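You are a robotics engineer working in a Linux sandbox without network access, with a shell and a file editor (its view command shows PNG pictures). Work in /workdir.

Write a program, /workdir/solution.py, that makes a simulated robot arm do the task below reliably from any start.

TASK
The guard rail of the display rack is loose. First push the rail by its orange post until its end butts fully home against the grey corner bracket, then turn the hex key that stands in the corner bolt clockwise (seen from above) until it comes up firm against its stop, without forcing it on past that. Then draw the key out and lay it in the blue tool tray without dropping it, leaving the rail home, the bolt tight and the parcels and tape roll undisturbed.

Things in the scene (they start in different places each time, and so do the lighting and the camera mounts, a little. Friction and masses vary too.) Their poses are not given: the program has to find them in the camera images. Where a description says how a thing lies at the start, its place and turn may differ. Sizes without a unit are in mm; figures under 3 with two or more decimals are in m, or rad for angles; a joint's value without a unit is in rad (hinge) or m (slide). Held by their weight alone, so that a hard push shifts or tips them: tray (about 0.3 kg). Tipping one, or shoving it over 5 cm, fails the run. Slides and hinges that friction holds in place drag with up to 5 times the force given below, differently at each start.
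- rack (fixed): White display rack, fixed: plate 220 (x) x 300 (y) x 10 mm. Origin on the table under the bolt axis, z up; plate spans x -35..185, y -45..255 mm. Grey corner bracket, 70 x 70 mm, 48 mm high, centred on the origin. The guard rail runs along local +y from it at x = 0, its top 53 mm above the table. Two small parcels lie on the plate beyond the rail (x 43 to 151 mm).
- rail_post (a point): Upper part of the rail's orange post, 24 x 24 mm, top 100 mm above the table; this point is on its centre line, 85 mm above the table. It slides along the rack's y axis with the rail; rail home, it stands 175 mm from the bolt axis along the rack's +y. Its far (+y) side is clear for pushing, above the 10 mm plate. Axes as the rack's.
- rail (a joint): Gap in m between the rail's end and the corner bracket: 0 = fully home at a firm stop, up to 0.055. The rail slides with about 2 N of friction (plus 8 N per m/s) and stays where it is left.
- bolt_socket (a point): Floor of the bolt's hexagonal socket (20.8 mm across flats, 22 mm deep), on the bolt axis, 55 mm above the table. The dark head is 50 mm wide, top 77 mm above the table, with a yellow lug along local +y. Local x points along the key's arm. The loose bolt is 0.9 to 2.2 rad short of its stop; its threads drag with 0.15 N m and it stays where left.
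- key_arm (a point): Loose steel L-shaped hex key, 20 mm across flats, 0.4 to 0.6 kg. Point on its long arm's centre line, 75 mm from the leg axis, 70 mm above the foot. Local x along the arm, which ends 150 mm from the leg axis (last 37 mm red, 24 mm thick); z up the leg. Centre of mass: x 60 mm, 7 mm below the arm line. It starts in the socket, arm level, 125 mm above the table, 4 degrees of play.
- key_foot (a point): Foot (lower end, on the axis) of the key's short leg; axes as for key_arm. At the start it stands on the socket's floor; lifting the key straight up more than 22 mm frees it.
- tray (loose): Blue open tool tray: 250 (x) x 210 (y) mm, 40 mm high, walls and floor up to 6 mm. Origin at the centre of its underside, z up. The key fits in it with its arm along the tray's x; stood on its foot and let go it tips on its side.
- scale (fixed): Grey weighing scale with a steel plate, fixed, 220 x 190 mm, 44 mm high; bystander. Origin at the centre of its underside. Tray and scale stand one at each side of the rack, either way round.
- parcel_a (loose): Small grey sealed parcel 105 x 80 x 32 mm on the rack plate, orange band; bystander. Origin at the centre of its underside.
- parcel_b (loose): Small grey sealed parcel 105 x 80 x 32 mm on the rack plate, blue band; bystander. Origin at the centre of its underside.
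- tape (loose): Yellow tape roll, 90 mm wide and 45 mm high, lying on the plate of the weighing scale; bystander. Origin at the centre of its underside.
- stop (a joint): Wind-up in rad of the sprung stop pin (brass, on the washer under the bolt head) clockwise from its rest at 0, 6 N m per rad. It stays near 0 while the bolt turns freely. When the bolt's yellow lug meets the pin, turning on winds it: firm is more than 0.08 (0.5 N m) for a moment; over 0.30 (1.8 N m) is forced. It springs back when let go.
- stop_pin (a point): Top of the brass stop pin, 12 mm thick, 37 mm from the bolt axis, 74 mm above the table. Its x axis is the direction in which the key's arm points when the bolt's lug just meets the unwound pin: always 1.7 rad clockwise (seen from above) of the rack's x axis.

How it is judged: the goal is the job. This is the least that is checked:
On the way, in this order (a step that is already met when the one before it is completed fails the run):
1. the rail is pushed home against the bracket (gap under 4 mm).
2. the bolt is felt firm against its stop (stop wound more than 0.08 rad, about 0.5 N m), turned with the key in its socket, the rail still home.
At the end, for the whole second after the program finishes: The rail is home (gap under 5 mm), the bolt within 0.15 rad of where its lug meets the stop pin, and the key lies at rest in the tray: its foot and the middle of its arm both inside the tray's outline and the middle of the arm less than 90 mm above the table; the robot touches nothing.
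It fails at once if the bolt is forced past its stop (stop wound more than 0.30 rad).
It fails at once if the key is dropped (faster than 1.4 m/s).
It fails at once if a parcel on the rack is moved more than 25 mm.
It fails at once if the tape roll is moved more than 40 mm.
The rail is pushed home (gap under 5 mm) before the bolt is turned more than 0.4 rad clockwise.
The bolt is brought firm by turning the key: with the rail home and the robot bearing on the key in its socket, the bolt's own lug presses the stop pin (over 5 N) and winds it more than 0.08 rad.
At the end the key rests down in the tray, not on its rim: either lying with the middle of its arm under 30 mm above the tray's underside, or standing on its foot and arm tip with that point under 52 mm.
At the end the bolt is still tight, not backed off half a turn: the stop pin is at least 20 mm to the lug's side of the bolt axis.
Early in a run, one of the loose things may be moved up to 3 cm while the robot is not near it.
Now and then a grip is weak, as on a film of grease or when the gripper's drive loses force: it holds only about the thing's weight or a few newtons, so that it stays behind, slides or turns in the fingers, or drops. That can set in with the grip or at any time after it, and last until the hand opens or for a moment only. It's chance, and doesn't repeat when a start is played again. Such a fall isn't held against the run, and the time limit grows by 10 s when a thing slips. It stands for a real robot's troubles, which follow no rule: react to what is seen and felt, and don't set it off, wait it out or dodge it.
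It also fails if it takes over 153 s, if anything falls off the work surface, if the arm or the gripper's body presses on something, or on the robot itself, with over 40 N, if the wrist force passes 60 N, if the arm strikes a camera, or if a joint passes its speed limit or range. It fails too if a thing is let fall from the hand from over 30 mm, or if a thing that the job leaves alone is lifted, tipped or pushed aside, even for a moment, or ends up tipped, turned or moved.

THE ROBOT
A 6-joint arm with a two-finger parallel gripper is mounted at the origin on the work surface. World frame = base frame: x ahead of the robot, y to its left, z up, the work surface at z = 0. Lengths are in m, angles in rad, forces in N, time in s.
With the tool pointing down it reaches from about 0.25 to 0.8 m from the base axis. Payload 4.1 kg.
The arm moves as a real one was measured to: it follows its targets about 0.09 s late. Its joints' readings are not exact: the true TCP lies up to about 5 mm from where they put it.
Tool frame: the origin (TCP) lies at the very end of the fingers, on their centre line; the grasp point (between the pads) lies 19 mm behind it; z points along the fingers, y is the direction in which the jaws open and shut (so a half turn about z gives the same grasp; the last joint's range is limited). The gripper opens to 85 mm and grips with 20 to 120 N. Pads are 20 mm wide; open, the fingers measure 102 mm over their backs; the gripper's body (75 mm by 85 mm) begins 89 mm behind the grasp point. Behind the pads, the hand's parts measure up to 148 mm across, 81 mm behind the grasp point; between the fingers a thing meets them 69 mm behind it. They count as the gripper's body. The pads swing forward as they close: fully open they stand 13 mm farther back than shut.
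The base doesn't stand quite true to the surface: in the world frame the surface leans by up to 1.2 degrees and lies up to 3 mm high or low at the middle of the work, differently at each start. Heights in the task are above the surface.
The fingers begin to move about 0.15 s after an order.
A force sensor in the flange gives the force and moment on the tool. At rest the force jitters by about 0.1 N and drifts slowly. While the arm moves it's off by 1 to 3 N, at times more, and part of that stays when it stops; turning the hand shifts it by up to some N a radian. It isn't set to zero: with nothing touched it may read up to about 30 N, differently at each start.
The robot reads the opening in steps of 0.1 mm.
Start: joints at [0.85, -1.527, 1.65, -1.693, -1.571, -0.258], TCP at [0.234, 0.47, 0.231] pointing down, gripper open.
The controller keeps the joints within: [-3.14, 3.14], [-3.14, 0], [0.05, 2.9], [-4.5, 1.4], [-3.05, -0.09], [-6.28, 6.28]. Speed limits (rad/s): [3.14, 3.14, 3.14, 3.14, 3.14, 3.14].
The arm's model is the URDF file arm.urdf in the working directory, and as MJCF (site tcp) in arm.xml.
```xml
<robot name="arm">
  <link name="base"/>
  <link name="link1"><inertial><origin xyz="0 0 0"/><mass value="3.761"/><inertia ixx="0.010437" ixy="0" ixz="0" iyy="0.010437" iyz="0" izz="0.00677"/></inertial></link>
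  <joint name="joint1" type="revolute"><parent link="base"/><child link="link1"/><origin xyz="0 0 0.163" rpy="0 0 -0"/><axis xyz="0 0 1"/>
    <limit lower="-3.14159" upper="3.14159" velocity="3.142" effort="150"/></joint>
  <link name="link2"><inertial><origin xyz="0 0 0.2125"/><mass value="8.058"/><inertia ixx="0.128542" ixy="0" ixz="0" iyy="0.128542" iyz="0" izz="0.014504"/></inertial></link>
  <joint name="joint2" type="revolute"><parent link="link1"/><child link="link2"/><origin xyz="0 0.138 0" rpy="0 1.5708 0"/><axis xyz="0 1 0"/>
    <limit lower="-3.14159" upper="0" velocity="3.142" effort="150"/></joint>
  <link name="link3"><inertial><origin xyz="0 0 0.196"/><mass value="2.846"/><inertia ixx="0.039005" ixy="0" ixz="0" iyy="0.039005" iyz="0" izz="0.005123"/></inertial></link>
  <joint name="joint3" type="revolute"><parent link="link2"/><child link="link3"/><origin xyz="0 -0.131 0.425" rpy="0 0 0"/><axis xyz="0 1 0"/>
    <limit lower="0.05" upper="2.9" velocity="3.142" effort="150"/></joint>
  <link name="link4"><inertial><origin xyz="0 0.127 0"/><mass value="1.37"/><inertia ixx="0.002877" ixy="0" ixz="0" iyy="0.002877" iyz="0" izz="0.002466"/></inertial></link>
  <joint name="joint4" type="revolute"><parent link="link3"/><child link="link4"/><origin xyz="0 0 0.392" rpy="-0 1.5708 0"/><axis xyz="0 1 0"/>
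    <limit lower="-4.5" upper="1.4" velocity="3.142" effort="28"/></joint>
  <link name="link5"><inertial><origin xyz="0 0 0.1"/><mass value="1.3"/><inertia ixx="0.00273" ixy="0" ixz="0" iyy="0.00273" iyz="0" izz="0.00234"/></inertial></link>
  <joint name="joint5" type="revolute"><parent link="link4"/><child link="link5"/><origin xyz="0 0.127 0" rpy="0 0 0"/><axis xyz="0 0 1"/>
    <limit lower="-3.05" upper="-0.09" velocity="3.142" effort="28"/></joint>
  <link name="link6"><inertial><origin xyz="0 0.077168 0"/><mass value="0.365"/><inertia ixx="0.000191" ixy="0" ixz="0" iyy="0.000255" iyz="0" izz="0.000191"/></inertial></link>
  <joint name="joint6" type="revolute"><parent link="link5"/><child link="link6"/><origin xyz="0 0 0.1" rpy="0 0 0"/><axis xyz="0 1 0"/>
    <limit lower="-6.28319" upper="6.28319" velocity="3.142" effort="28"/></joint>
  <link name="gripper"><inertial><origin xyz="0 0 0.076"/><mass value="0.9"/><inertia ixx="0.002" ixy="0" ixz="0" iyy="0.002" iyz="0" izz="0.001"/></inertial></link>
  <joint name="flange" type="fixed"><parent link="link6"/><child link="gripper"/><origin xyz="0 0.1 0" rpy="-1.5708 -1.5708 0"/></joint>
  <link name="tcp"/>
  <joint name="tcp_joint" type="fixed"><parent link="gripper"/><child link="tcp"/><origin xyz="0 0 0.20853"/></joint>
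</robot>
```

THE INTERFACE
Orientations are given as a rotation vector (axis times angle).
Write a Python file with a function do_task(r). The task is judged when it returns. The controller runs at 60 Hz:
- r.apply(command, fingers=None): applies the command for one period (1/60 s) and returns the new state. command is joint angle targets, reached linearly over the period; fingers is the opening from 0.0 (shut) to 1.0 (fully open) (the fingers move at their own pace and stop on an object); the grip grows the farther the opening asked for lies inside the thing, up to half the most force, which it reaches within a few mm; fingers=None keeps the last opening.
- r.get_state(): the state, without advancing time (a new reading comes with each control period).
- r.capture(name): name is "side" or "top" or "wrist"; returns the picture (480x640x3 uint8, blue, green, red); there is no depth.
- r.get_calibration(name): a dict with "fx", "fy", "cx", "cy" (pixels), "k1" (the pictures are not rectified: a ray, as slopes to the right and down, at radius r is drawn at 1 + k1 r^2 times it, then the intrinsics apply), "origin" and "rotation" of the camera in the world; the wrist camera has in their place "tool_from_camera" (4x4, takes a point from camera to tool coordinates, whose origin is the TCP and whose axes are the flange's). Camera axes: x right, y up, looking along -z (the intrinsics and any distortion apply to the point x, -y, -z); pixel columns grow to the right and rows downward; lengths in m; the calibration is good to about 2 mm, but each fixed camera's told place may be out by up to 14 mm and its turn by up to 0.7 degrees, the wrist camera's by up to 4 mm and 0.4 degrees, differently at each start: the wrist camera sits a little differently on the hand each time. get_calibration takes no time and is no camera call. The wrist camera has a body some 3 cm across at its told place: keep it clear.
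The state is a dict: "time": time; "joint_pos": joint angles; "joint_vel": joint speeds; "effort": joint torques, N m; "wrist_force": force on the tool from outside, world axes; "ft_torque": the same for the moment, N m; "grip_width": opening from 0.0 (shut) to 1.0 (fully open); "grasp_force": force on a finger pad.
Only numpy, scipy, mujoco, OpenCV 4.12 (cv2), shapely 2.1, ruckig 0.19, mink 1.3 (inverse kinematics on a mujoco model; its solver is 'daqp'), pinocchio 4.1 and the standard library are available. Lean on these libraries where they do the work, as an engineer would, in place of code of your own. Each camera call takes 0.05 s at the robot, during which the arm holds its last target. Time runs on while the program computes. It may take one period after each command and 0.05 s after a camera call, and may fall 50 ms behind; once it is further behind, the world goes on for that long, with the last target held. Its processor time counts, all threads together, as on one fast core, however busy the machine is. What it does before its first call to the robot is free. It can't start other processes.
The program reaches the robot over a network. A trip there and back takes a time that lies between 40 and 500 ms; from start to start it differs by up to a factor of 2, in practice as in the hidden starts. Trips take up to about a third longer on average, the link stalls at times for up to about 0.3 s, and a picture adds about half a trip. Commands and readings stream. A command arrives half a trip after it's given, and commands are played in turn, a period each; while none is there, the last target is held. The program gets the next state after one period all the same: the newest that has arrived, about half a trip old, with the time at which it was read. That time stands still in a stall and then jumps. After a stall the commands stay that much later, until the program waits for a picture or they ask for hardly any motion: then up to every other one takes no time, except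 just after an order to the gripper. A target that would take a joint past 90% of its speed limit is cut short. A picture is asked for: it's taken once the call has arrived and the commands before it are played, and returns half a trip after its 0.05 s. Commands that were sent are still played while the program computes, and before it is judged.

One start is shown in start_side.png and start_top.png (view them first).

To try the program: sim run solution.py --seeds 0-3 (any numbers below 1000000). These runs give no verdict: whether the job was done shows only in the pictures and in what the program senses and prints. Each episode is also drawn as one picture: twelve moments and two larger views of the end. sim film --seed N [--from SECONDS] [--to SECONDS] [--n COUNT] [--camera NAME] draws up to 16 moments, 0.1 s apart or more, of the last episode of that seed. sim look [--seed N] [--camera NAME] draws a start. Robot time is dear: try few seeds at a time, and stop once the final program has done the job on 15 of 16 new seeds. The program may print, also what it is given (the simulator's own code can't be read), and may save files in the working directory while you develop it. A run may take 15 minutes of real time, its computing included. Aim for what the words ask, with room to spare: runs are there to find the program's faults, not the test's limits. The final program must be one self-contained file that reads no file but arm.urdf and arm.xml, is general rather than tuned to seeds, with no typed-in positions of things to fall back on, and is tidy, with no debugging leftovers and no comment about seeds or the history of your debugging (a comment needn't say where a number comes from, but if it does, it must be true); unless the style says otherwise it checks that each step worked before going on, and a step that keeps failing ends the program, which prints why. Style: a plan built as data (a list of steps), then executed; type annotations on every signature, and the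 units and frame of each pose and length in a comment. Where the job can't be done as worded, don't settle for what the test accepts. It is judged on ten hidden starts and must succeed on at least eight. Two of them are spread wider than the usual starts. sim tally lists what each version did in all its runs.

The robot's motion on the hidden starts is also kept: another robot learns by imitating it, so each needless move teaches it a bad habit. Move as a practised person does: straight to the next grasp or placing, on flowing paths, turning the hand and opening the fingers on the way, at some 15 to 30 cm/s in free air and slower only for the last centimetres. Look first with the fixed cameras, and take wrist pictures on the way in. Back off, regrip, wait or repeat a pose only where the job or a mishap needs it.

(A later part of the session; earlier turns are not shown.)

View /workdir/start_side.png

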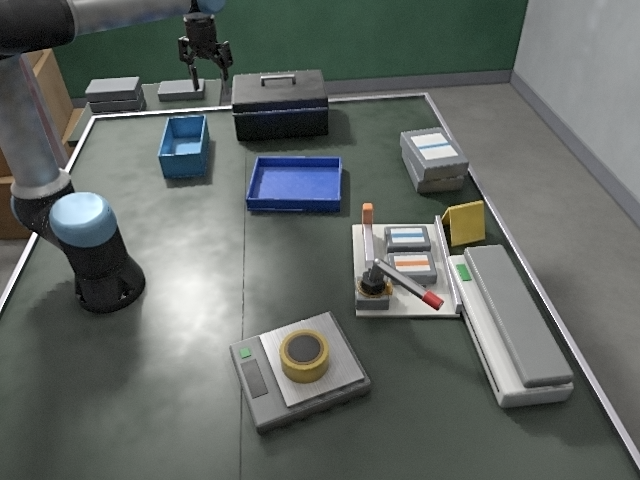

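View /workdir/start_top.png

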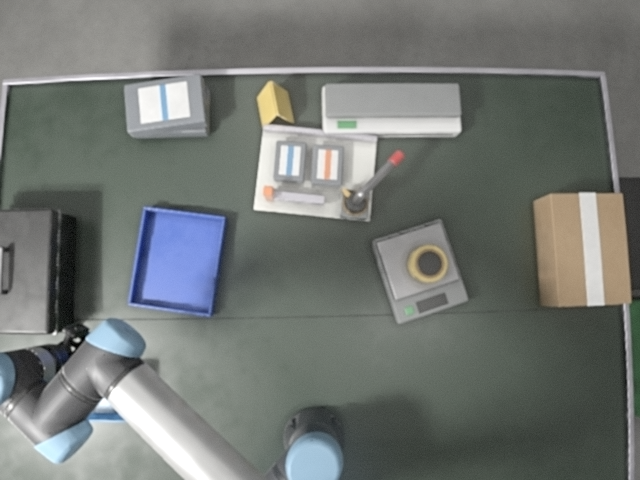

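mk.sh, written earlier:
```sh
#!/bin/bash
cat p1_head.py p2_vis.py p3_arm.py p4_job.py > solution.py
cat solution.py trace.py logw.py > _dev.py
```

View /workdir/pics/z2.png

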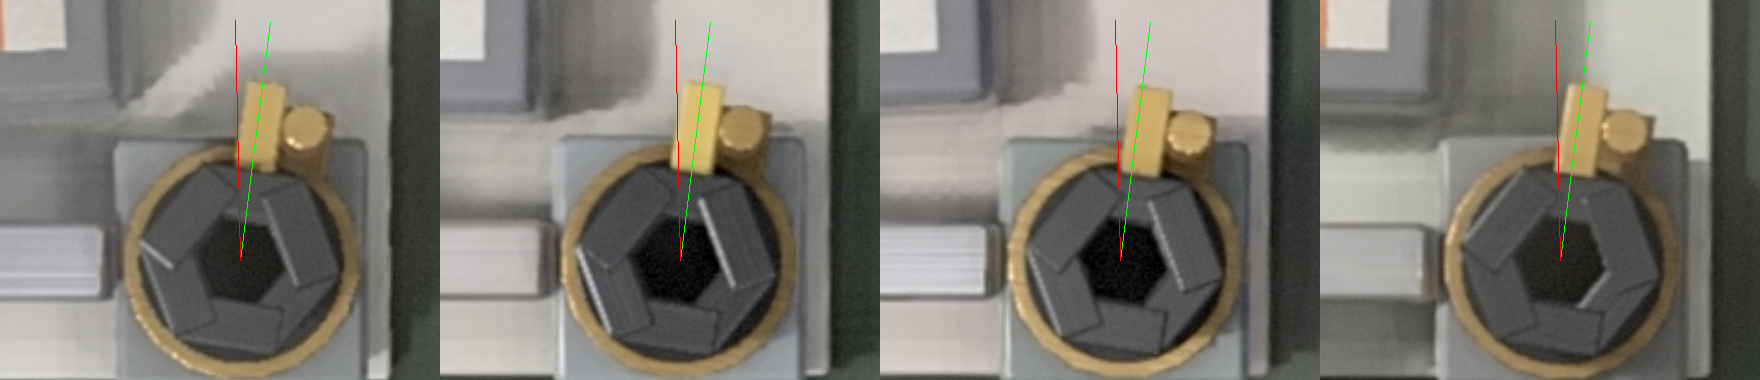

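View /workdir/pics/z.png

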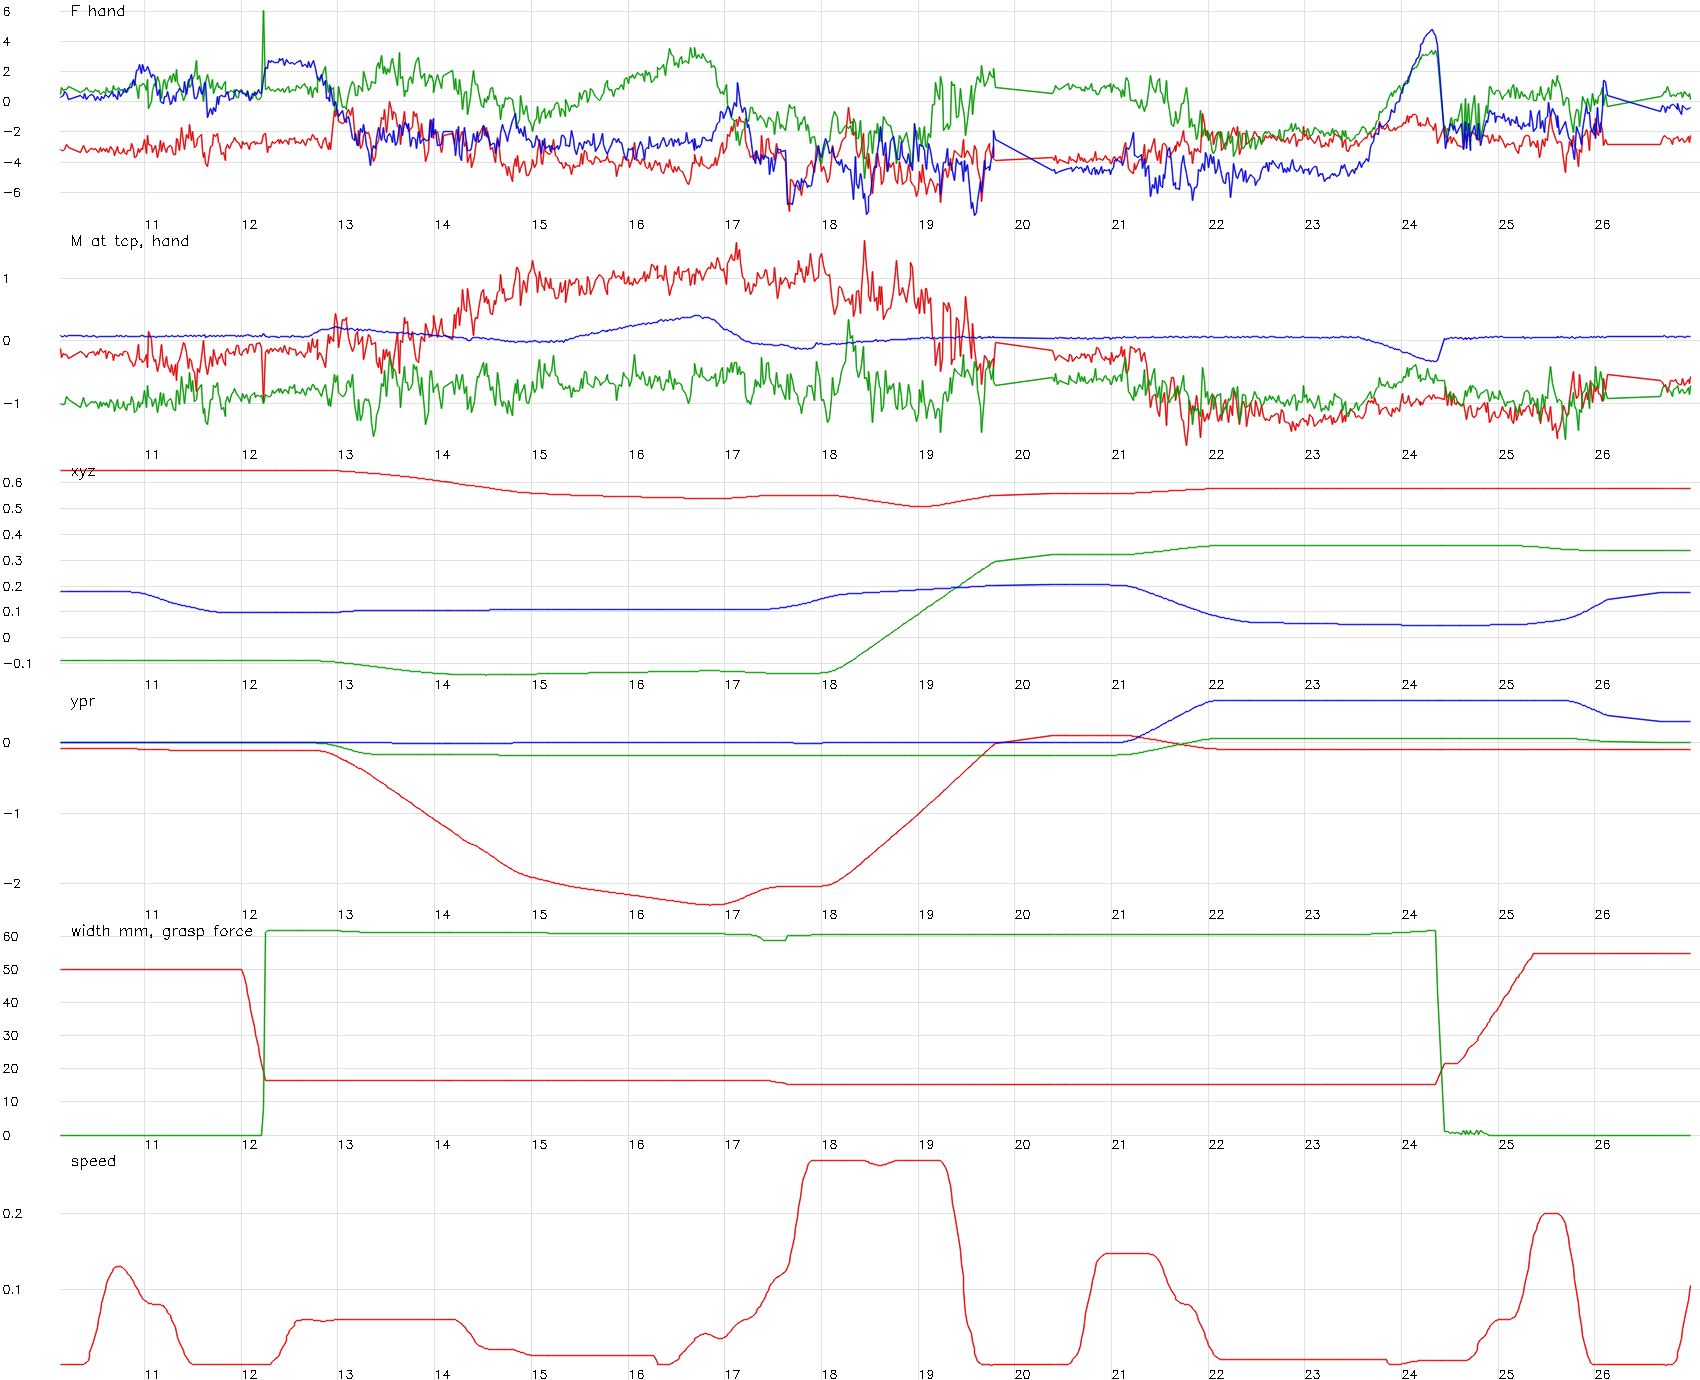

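```bash
cd /workdir; cat > t.py <<'E'
exec(open('plot.py').read().replace("__main__","x"))
X=np.arange(.2,-2.11,-.1);print('    ',' '.join('%5.1f'%x for x in X))
for tag in '3324 6206 5391 8495 9367 2011 9774 8846 4041 4614 5561'.split():
    A=load(tag);V=views(tag);r,_=fit_rack(V[1],find_rack(V[0]),48,place=.015,height=.005,yaw=.04,lean=.012)
    t=A['time'];i=np.argmax((A['grasp_force']>30)&(A['grip_width']>.15)&(t>9));F=A['wrist_force']-A['wrist_force'][i-30:i-15].mean(0);M=A['ft_torque']-A['ft_torque'][i-30:i-15].mean(0)
    S=np.array([moved(frame(*p),[0,0,.3085]) for p in A['P']])-r.pose[:3];tau=M[:,2]+np.cross(S,F)[:,2];ang=A['P'][:,3]-r.pose[3]
    j=i+np.argmax((ang[i:]<-1.85));e=j+np.argmax(ang[j:]>np.minimum.accumulate(ang[j:])+.01);s=slice(i,e);a=ang[s];T=tau[s]
    f=(t>1)&(t<3.2);c=(t>t[e]+1.6)&(t<t[e]+3)
    print(tag,' '.join('%5.2f'%(T[abs(a-x)<.02].mean()) if (abs(a-x)<.02).any() else '     ' for x in X),'| start slope %.2f carry slope %.2f'%(np.polyfit(ang[f],M[f,2],1)[0],np.polyfit(ang[c],M[c,2],1)[0]))
    if tag in('3324','6206'):print('  Mz',' '.join('%5.2f'%(M[s,2][abs(a-x)<.02].mean()) if (abs(a-x)<.02).any() else '     ' for x in X))
E
python t.py 2>/dev/null
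```

```text
       0.2   0.1   0.0  -0.1  -0.2  -0.3  -0.4  -0.5  -0.6  -0.7  -0.8  -0.9  -1.0  -1.1  -1.2  -1.3  -1.4  -1.5  -1.6  -1.7  -1.8  -1.9  -2.0  -2.1
3324  0.32  0.41  0.47  0.53  0.62  0.65  0.75  0.84  0.95  1.00  1.09  1.19  1.26  1.37  1.42  1.49  1.54  1.61  1.65  1.70  1.75  2.03  2.32  2.57 | start slope -0.15 carry slope -0.80
  Mz  0.31  0.39  0.46  0.51  0.60  0.64  0.75  0.82  0.91  0.97  1.07  1.16  1.24  1.33  1.39  1.45  1.51  1.58  1.61  1.66  1.71  1.96  2.23  2.46
6206  0.12  0.15  0.17  0.18  0.18  0.19  0.20  0.23  0.28  0.29  0.35  0.37  0.42  0.45  0.53  0.57  0.60  0.67  0.69  0.75  0.79  1.07  1.41  1.66 | start slope 0.33 carry slope -0.29
  Mz  0.21  0.20  0.21  0.21  0.21  0.23  0.22  0.26  0.30  0.32  0.38  0.41  0.45  0.48  0.54  0.58  0.62  0.68  0.70  0.75  0.79  1.06  1.39  1.64
5391  0.16  0.13  0.21  0.27  0.31  0.33  0.37  0.41  0.45  0.51  0.52  0.55  0.61  0.60  0.62  0.63  0.63  0.64  0.66  0.64  0.64  0.87  1.14  1.29 | start slope -0.28 carry slope -0.26
8495  0.17  0.18  0.19  0.19  0.21  0.20  0.21  0.21  0.20  0.23  0.22  0.23  0.21  0.22  0.24  0.25  0.25  0.25  0.23  0.22  0.24  0.45  0.73  0.93 | start slope -0.01 carry slope -0.05
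9367  0.16  0.17  0.17  0.16  0.16  0.14  0.15  0.13  0.13  0.14  0.12  0.12  0.11  0.11  0.10  0.08  0.08  0.07  0.05  0.04  0.04  0.28  0.52  0.66 | start slope -0.02 carry slope -0.00
2011                                0.18  0.08  0.06  0.06  0.04  0.01  0.01  0.02  0.02  0.02  0.03  0.07  0.06  0.09  0.14  0.18  0.44  0.77  0.93 | start slope 0.49 carry slope 0.07
9774                                                              0.19  0.14  0.16  0.18  0.15  0.14  0.13  0.12  0.10  0.06  0.06  0.27  0.52  0.71 | start slope -0.11 carry slope 0.10
8846       -0.02  0.11  0.16  0.17  0.14  0.15  0.17  0.16  0.16  0.16  0.17  0.18  0.21  0.21  0.22  0.27  0.30  0.30  0.31  0.36  0.64  0.92  1.14 | start slope 0.25 carry slope -0.26
4041                          0.03  0.20  0.10  0.18  0.16  0.15  0.16  0.16  0.14  0.14  0.13  0.12  0.14  0.12  0.13  0.11  0.14  0.37  0.65  0.77 | start slope 0.10 carry slope 0.05
4614        0.18  0.13  0.13  0.11             -0.01 -0.05 -0.15 -0.12 -0.17 -0.22 -0.24 -0.28 -0.33 -0.36 -0.42 -0.49 -0.54 -0.55 -0.36 -0.12  0.02 | start slope -0.05 carry slope 0.39
5561  0.17  0.17  0.12  0.10  0.11  0.12  0.11  0.11  0.11  0.10  0.09  0.09  0.12  0.11  0.14  0.13  0.13  0.18  0.14  0.16  0.18  0.39  0.68  0.86 | start slope 0.09 carry slope -0.05
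```

```bash
cd /workdir; python - <<'E'
from ed import *
sub('p2_vis.py','image * (170 / grey)','image * (max(grey.mean(), 160) / grey)','An overview picture with its bright, nearly grey areas (floor, plate, labels) at a set neutral grey.','An overview picture with its nearly grey bright areas (floor, plate) made neutral, and not dim.')
sub('p4_job.py',
"FIRM_TORQUE = 0.58  # N m above the drag that must then be felt: the stop is wound 0.1 rad","FIRM_TORQUE = 0.54  # N m above the drag, the least that must then be felt",
"    tight: bool = False\n","    tight: bool = False\n    drift: float = 0.0  # N m per rad, by which the torque reading shifts as the hand turns\n",
"    free = []  # (hand angle, torque) short of the stop: the drag, plus the sensor's drift as it turns\n","    free = {}  # hand angle (rad, rack frame) to torque short of the stop: the drag plus the sensor's drift\n",
'''        if STOP_ANGLE < angle < min(STOP_ANGLE + 0.5, rack.key_angle - 0.3):
            free.append((angle, torque))
        elif angle < STOP_ANGLE:
            measured = len(free) > 10 and free[0][0] - free[-1][0] > 0.25
            excess = torque - (np.polyval(np.polyfit(*np.transpose(free), 1), angle) if measured else THREAD_DRAG)
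            if rising_at''','''        if STOP_ANGLE < angle < rack.key_angle - 0.3:
            free[angle] = torque
        elif angle < STOP_ANGLE:
            drag = THREAD_DRAG - job.drift * rack.key_angle
            if len(free) > 8 and max(free) - min(free) > 0.2:
                angles, torques = np.transpose(list(free.items()))
                job.drift, drag = np.polyfit(angles, torques, 1, w=np.exp((STOP_ANGLE - angles) / 0.35))
            excess = torque - drag - job.drift * angle
            if rising_at''',
'''    def resisted() -> bool:
        return arm.sideways_force() @ frame(*rack.pose)[:3, 1] > HOME_FORCE or arm.force() > FORCE_LIMIT
''','''    def gap() -> float:
        """The rail's gap (m) as the fingers' place implies it; their give under load makes it read low."""
        return rack.local(arm.hand()[:3, 3])[1] - rack.local(push_pose(rack, 0)[:3])[1]

    def resisted() -> bool:
        limit = HOME_FORCE if gap() < 0.004 else 1.6 * HOME_FORCE
        return arm.sideways_force() @ frame(*rack.pose)[:3, 1] > limit or arm.force() > FORCE_LIMIT
''','''    gap = rack.local(arm.hand()[:3, 3])[1] - rack.local(push_pose(rack, 0)[:3])[1]
    job.rack, job.at_post = replace(rack, gap=max(gap, 0.0)), True
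    if not firm or gap > 0.003:
        raise StepFailed(f"the rail met no firm stop at its home (fingers {gap * 1000:.0f} mm from it)")
''','''    job.rack, job.at_post = replace(rack, gap=max(gap(), 0.0)), True
    if not firm or gap() > 0.003:
        raise StepFailed(f"the rail met no firm stop at its home (fingers {gap() * 1000:.0f} mm from it)")
''',
'''def push_rail(job: Job) -> None:
''','''def push_rail(job: Job) -> None:
    """Shut the fingers on the way down behind the post and push it until the bracket is felt."""
''','''def look_at_rack(job: Job) -> None:
''','''def look_at_rack(job: Job) -> None:
    """Go above the place where the push starts and refine the rack's pose with the wrist camera."""
''','''def survey(job: Job) -> None:
''','''def survey(job: Job) -> None:
    """Find rack and tray roughly, before the arm moves."""
''','''def find_key(job: Job) -> None:
''','''def find_key(job: Job) -> None:
    """Bring the open hand above the key, in the socket or wherever it has fallen, and locate it."""
''','''def grip_key(job: Job) -> None:
''','''def grip_key(job: Job) -> None:
    """Lower the fingers round the key's arm and close them."""
''','''    def grip_weak(self) -> bool:
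''','''    def grip_weak(self) -> bool:
        """Whether the pads press with clearly less than the full grip."""
''',
'''    if matched["plate"] < 0.5 or matched["post"] < 0.3:
        raise StepFailed("the plate and the post do not show where they should")
''','''    if matched["plate"] < 0.5:
        raise StepFailed("the plate does not show where it should")
''','''    job.rack = rack


def push_rail''','''    job.rack = rack
    if matched["post"] < 0.25:
        raise StepFailed("the post does not show where it should")


def push_rail''','''look_at_rack, "find rack and tray"),''','look_at_rack),',
'''        tray, matched = fit_outlines(view, [TRAY_PART], tray, np.array([spread, spread, 0.004, 0.1, 0.01, 0.01]), search)
''','''        spreads = np.array([spread, spread, 0.004, 0.1, 0.01, 0.01])
        tray, matched = fit_outlines(view, [TRAY_PART], tray, spreads, search)
''','DRAW_HEIGHT = 0.060  # m','DRAW_HEIGHT = 0.060  # m, by which the key is drawn straight up before it moves sideways',
'''    if job.key_place == "socket" and job.grip_weak():
        arm.follow(unwinding(job))
        raise StepFailed("the grip has gone weak")
    if job.key_place == "socket":
''','''    if job.key_place == "socket":
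        if job.grip_weak():
            arm.follow(unwinding(job))
            raise StepFailed("the grip has gone weak")
''')
sub('p3_arm.py','''    def tare(self) -> None:
''','''    def tare(self) -> None:
        """Take the present force and moment as zero."""
''')
E
./mk.sh; python t2.py | grep -c X; cat > t.py <<'E'
exec(open('dev.py').read())
for f in sorted(glob.glob('data/r*.pkl')):
    tag=f[6:10];V=views(tag);g=find_rack(V[0]);tr=find_tray(V[0])
    r,_=fit_rack(V[1],g,48,place=.015,height=.005,yaw=.04,lean=.012);r,m=fit_rack(V[1],replace(r,pose=r.pose*[1,1,1,1,.5,.5],key_sag=.16),4,place=.005,height=.005,yaw=.02,lean=.006)
    x,y,_=r.local(V[2].on_level(V[2].blobs("red",36,200)[0].mean(0),r.pose[2]+SAGGED_SLEEVE[2]))
    r2,m2=fit_rack(V[2],replace(r,gap=0,key_angle=np.arctan2(y,x)),12,place=.002,height=.002,yaw=.006,lean=.002)
    px=np.abs(V[1].project(r.pose[:3]+[0,.1,0])-V[1].project(g.pose[:3]+[0,.1,0])).max()
    print(tag,np.round(list(m.values()),2),np.round(list(m2.values()),2),'px %.0f'%px,'rad %.1f'%(1e3*(np.hypot(x,y)-SAGGED_SLEEVE[0])),'d',(1e3*(r2.pose-r.pose)[:3]).round(1))
E
python t.py
```

```text
0
0568 [0.95 0.96 0.83 0.46] [1.   1.   0.46 0.48] px 7 rad 3.3 d [ 1.4 -1.1  4.7]
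0605 [0.91 0.65 0.81 0.52] [0.96 0.59 0.81 0.55] px 11 rad 2.2 d [-0.3 -1.1 -0. ]
2011 [0.95 0.77 0.77 0.54] [0.88 0.   0.81 0.57] px 4 rad 3.4 d [ 1.  -0.7  2.1]
3305 [0.95 0.75 0.69 0.38] [0.9  0.73 0.7  0.48] px 15 rad 2.4 d [ 1.8 -0.9 -0.9]
3324 [0.73 0.77 0.82 0.48] [0.86 0.77 0.8  0.42] px 8 rad 1.7 d [-0.  -0.8  0.8]
4041 [0.95 0.83 0.8  0.52] [0.44 0.   0.83 0.57] px 1 rad 3.8 d [ 1.3 -0.6 -0.7]
4108 [1.   0.52 0.83 0.44] [0.98 0.75 0.53 0.46] px 14 rad 3.9 d [1.  0.6 3.4]
4614 [1.   0.75 0.77 0.48] [0.92 0.58 0.48 0.45] px 18 rad 3.0 d [2.7 0.2 1.9]
4950 [0.95 0.75 0.79 0.38] [0.94 1.   0.79 0.49] px 9 rad 2.6 d [ 0.5 -1.2 -0.5]
5391 [0.71 0.79 0.82 0.5 ] [0.99 0.74 0.67 0.49] px 5 rad 2.5 d [ 1.9 -1.1  2.7]
5561 [0.9  0.91 0.82 0.5 ] [0.93 0.61 0.7  0.33] px 6 rad 2.3 d [ 0.5 -0.   2.8]
5894 [0.99 0.67 0.   0.35] [0.82 0.   0.79 0.4 ] px 10 rad 3.8 d [ 1.3 -0.7 -1.6]
6206 [0.84 0.79 0.8  0.46] [0.92 0.87 0.67 0.43] px 11 rad 2.0 d [1.4 0.4 0.4]
6585 [0.94 0.83 0.83 0.5 ] [0.65 0.   0.72 0.48] px 11 rad 4.0 d [ 1.9 -0.5  1. ]
7304 [0.98 0.82 0.   0.52] [0.8  0.   0.83 0.63] px 5 rad 3.6 d [ 1.5 -0.9 -0.8]
7456 [0.95 0.86 0.68 0.52] [0.94 0.71 0.7  0.4 ] px 13 rad 2.0 d [ 1.7 -0.2  2.5]
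7653 [0.95 0.74 0.   0.46] [0.77 0.   0.83 0.5 ] px 9 rad 3.9 d [ 1.8 -0.2 -1.8]
8311 [0.95 0.79 0.86 0.46] [0.93 1.   0.72 0.46] px 6 rad 2.9 d [ 2.5 -1.6  1.9]
8327 [0.96 0.79 0.71 0.44] [0.9  0.5  0.79 0.44] px 23 rad 3.2 d [ 0.9 -0.5 -1.6]
8495 [0.83 0.88 0.79 0.46] [0.94 0.73 0.79 0.49] px 9 rad 1.7 d [1.7 0.8 1.9]
8846 [1.   0.52 0.82 0.44] [0.94 0.55 0.64 0.51] px 7 rad 3.6 d [ 1.  -0.3  1.6]
9367 [0.8  0.74 0.78 0.5 ] [0.91 0.73 0.81 0.41] px 15 rad 3.2 d [ 1.3 -0.5 -0.2]
9774 [0.95 0.58 0.   0.38] [0.85 0.   0.83 0.43] px 11 rad 2.8 d [ 0.3 -1.7 -1.6]
9819 [0.95 0.83 0.75 0.52] [0.56 0.   0.78 0.38] px 11 rad 4.1 d [ 1.6 -0.5  1.1]
```

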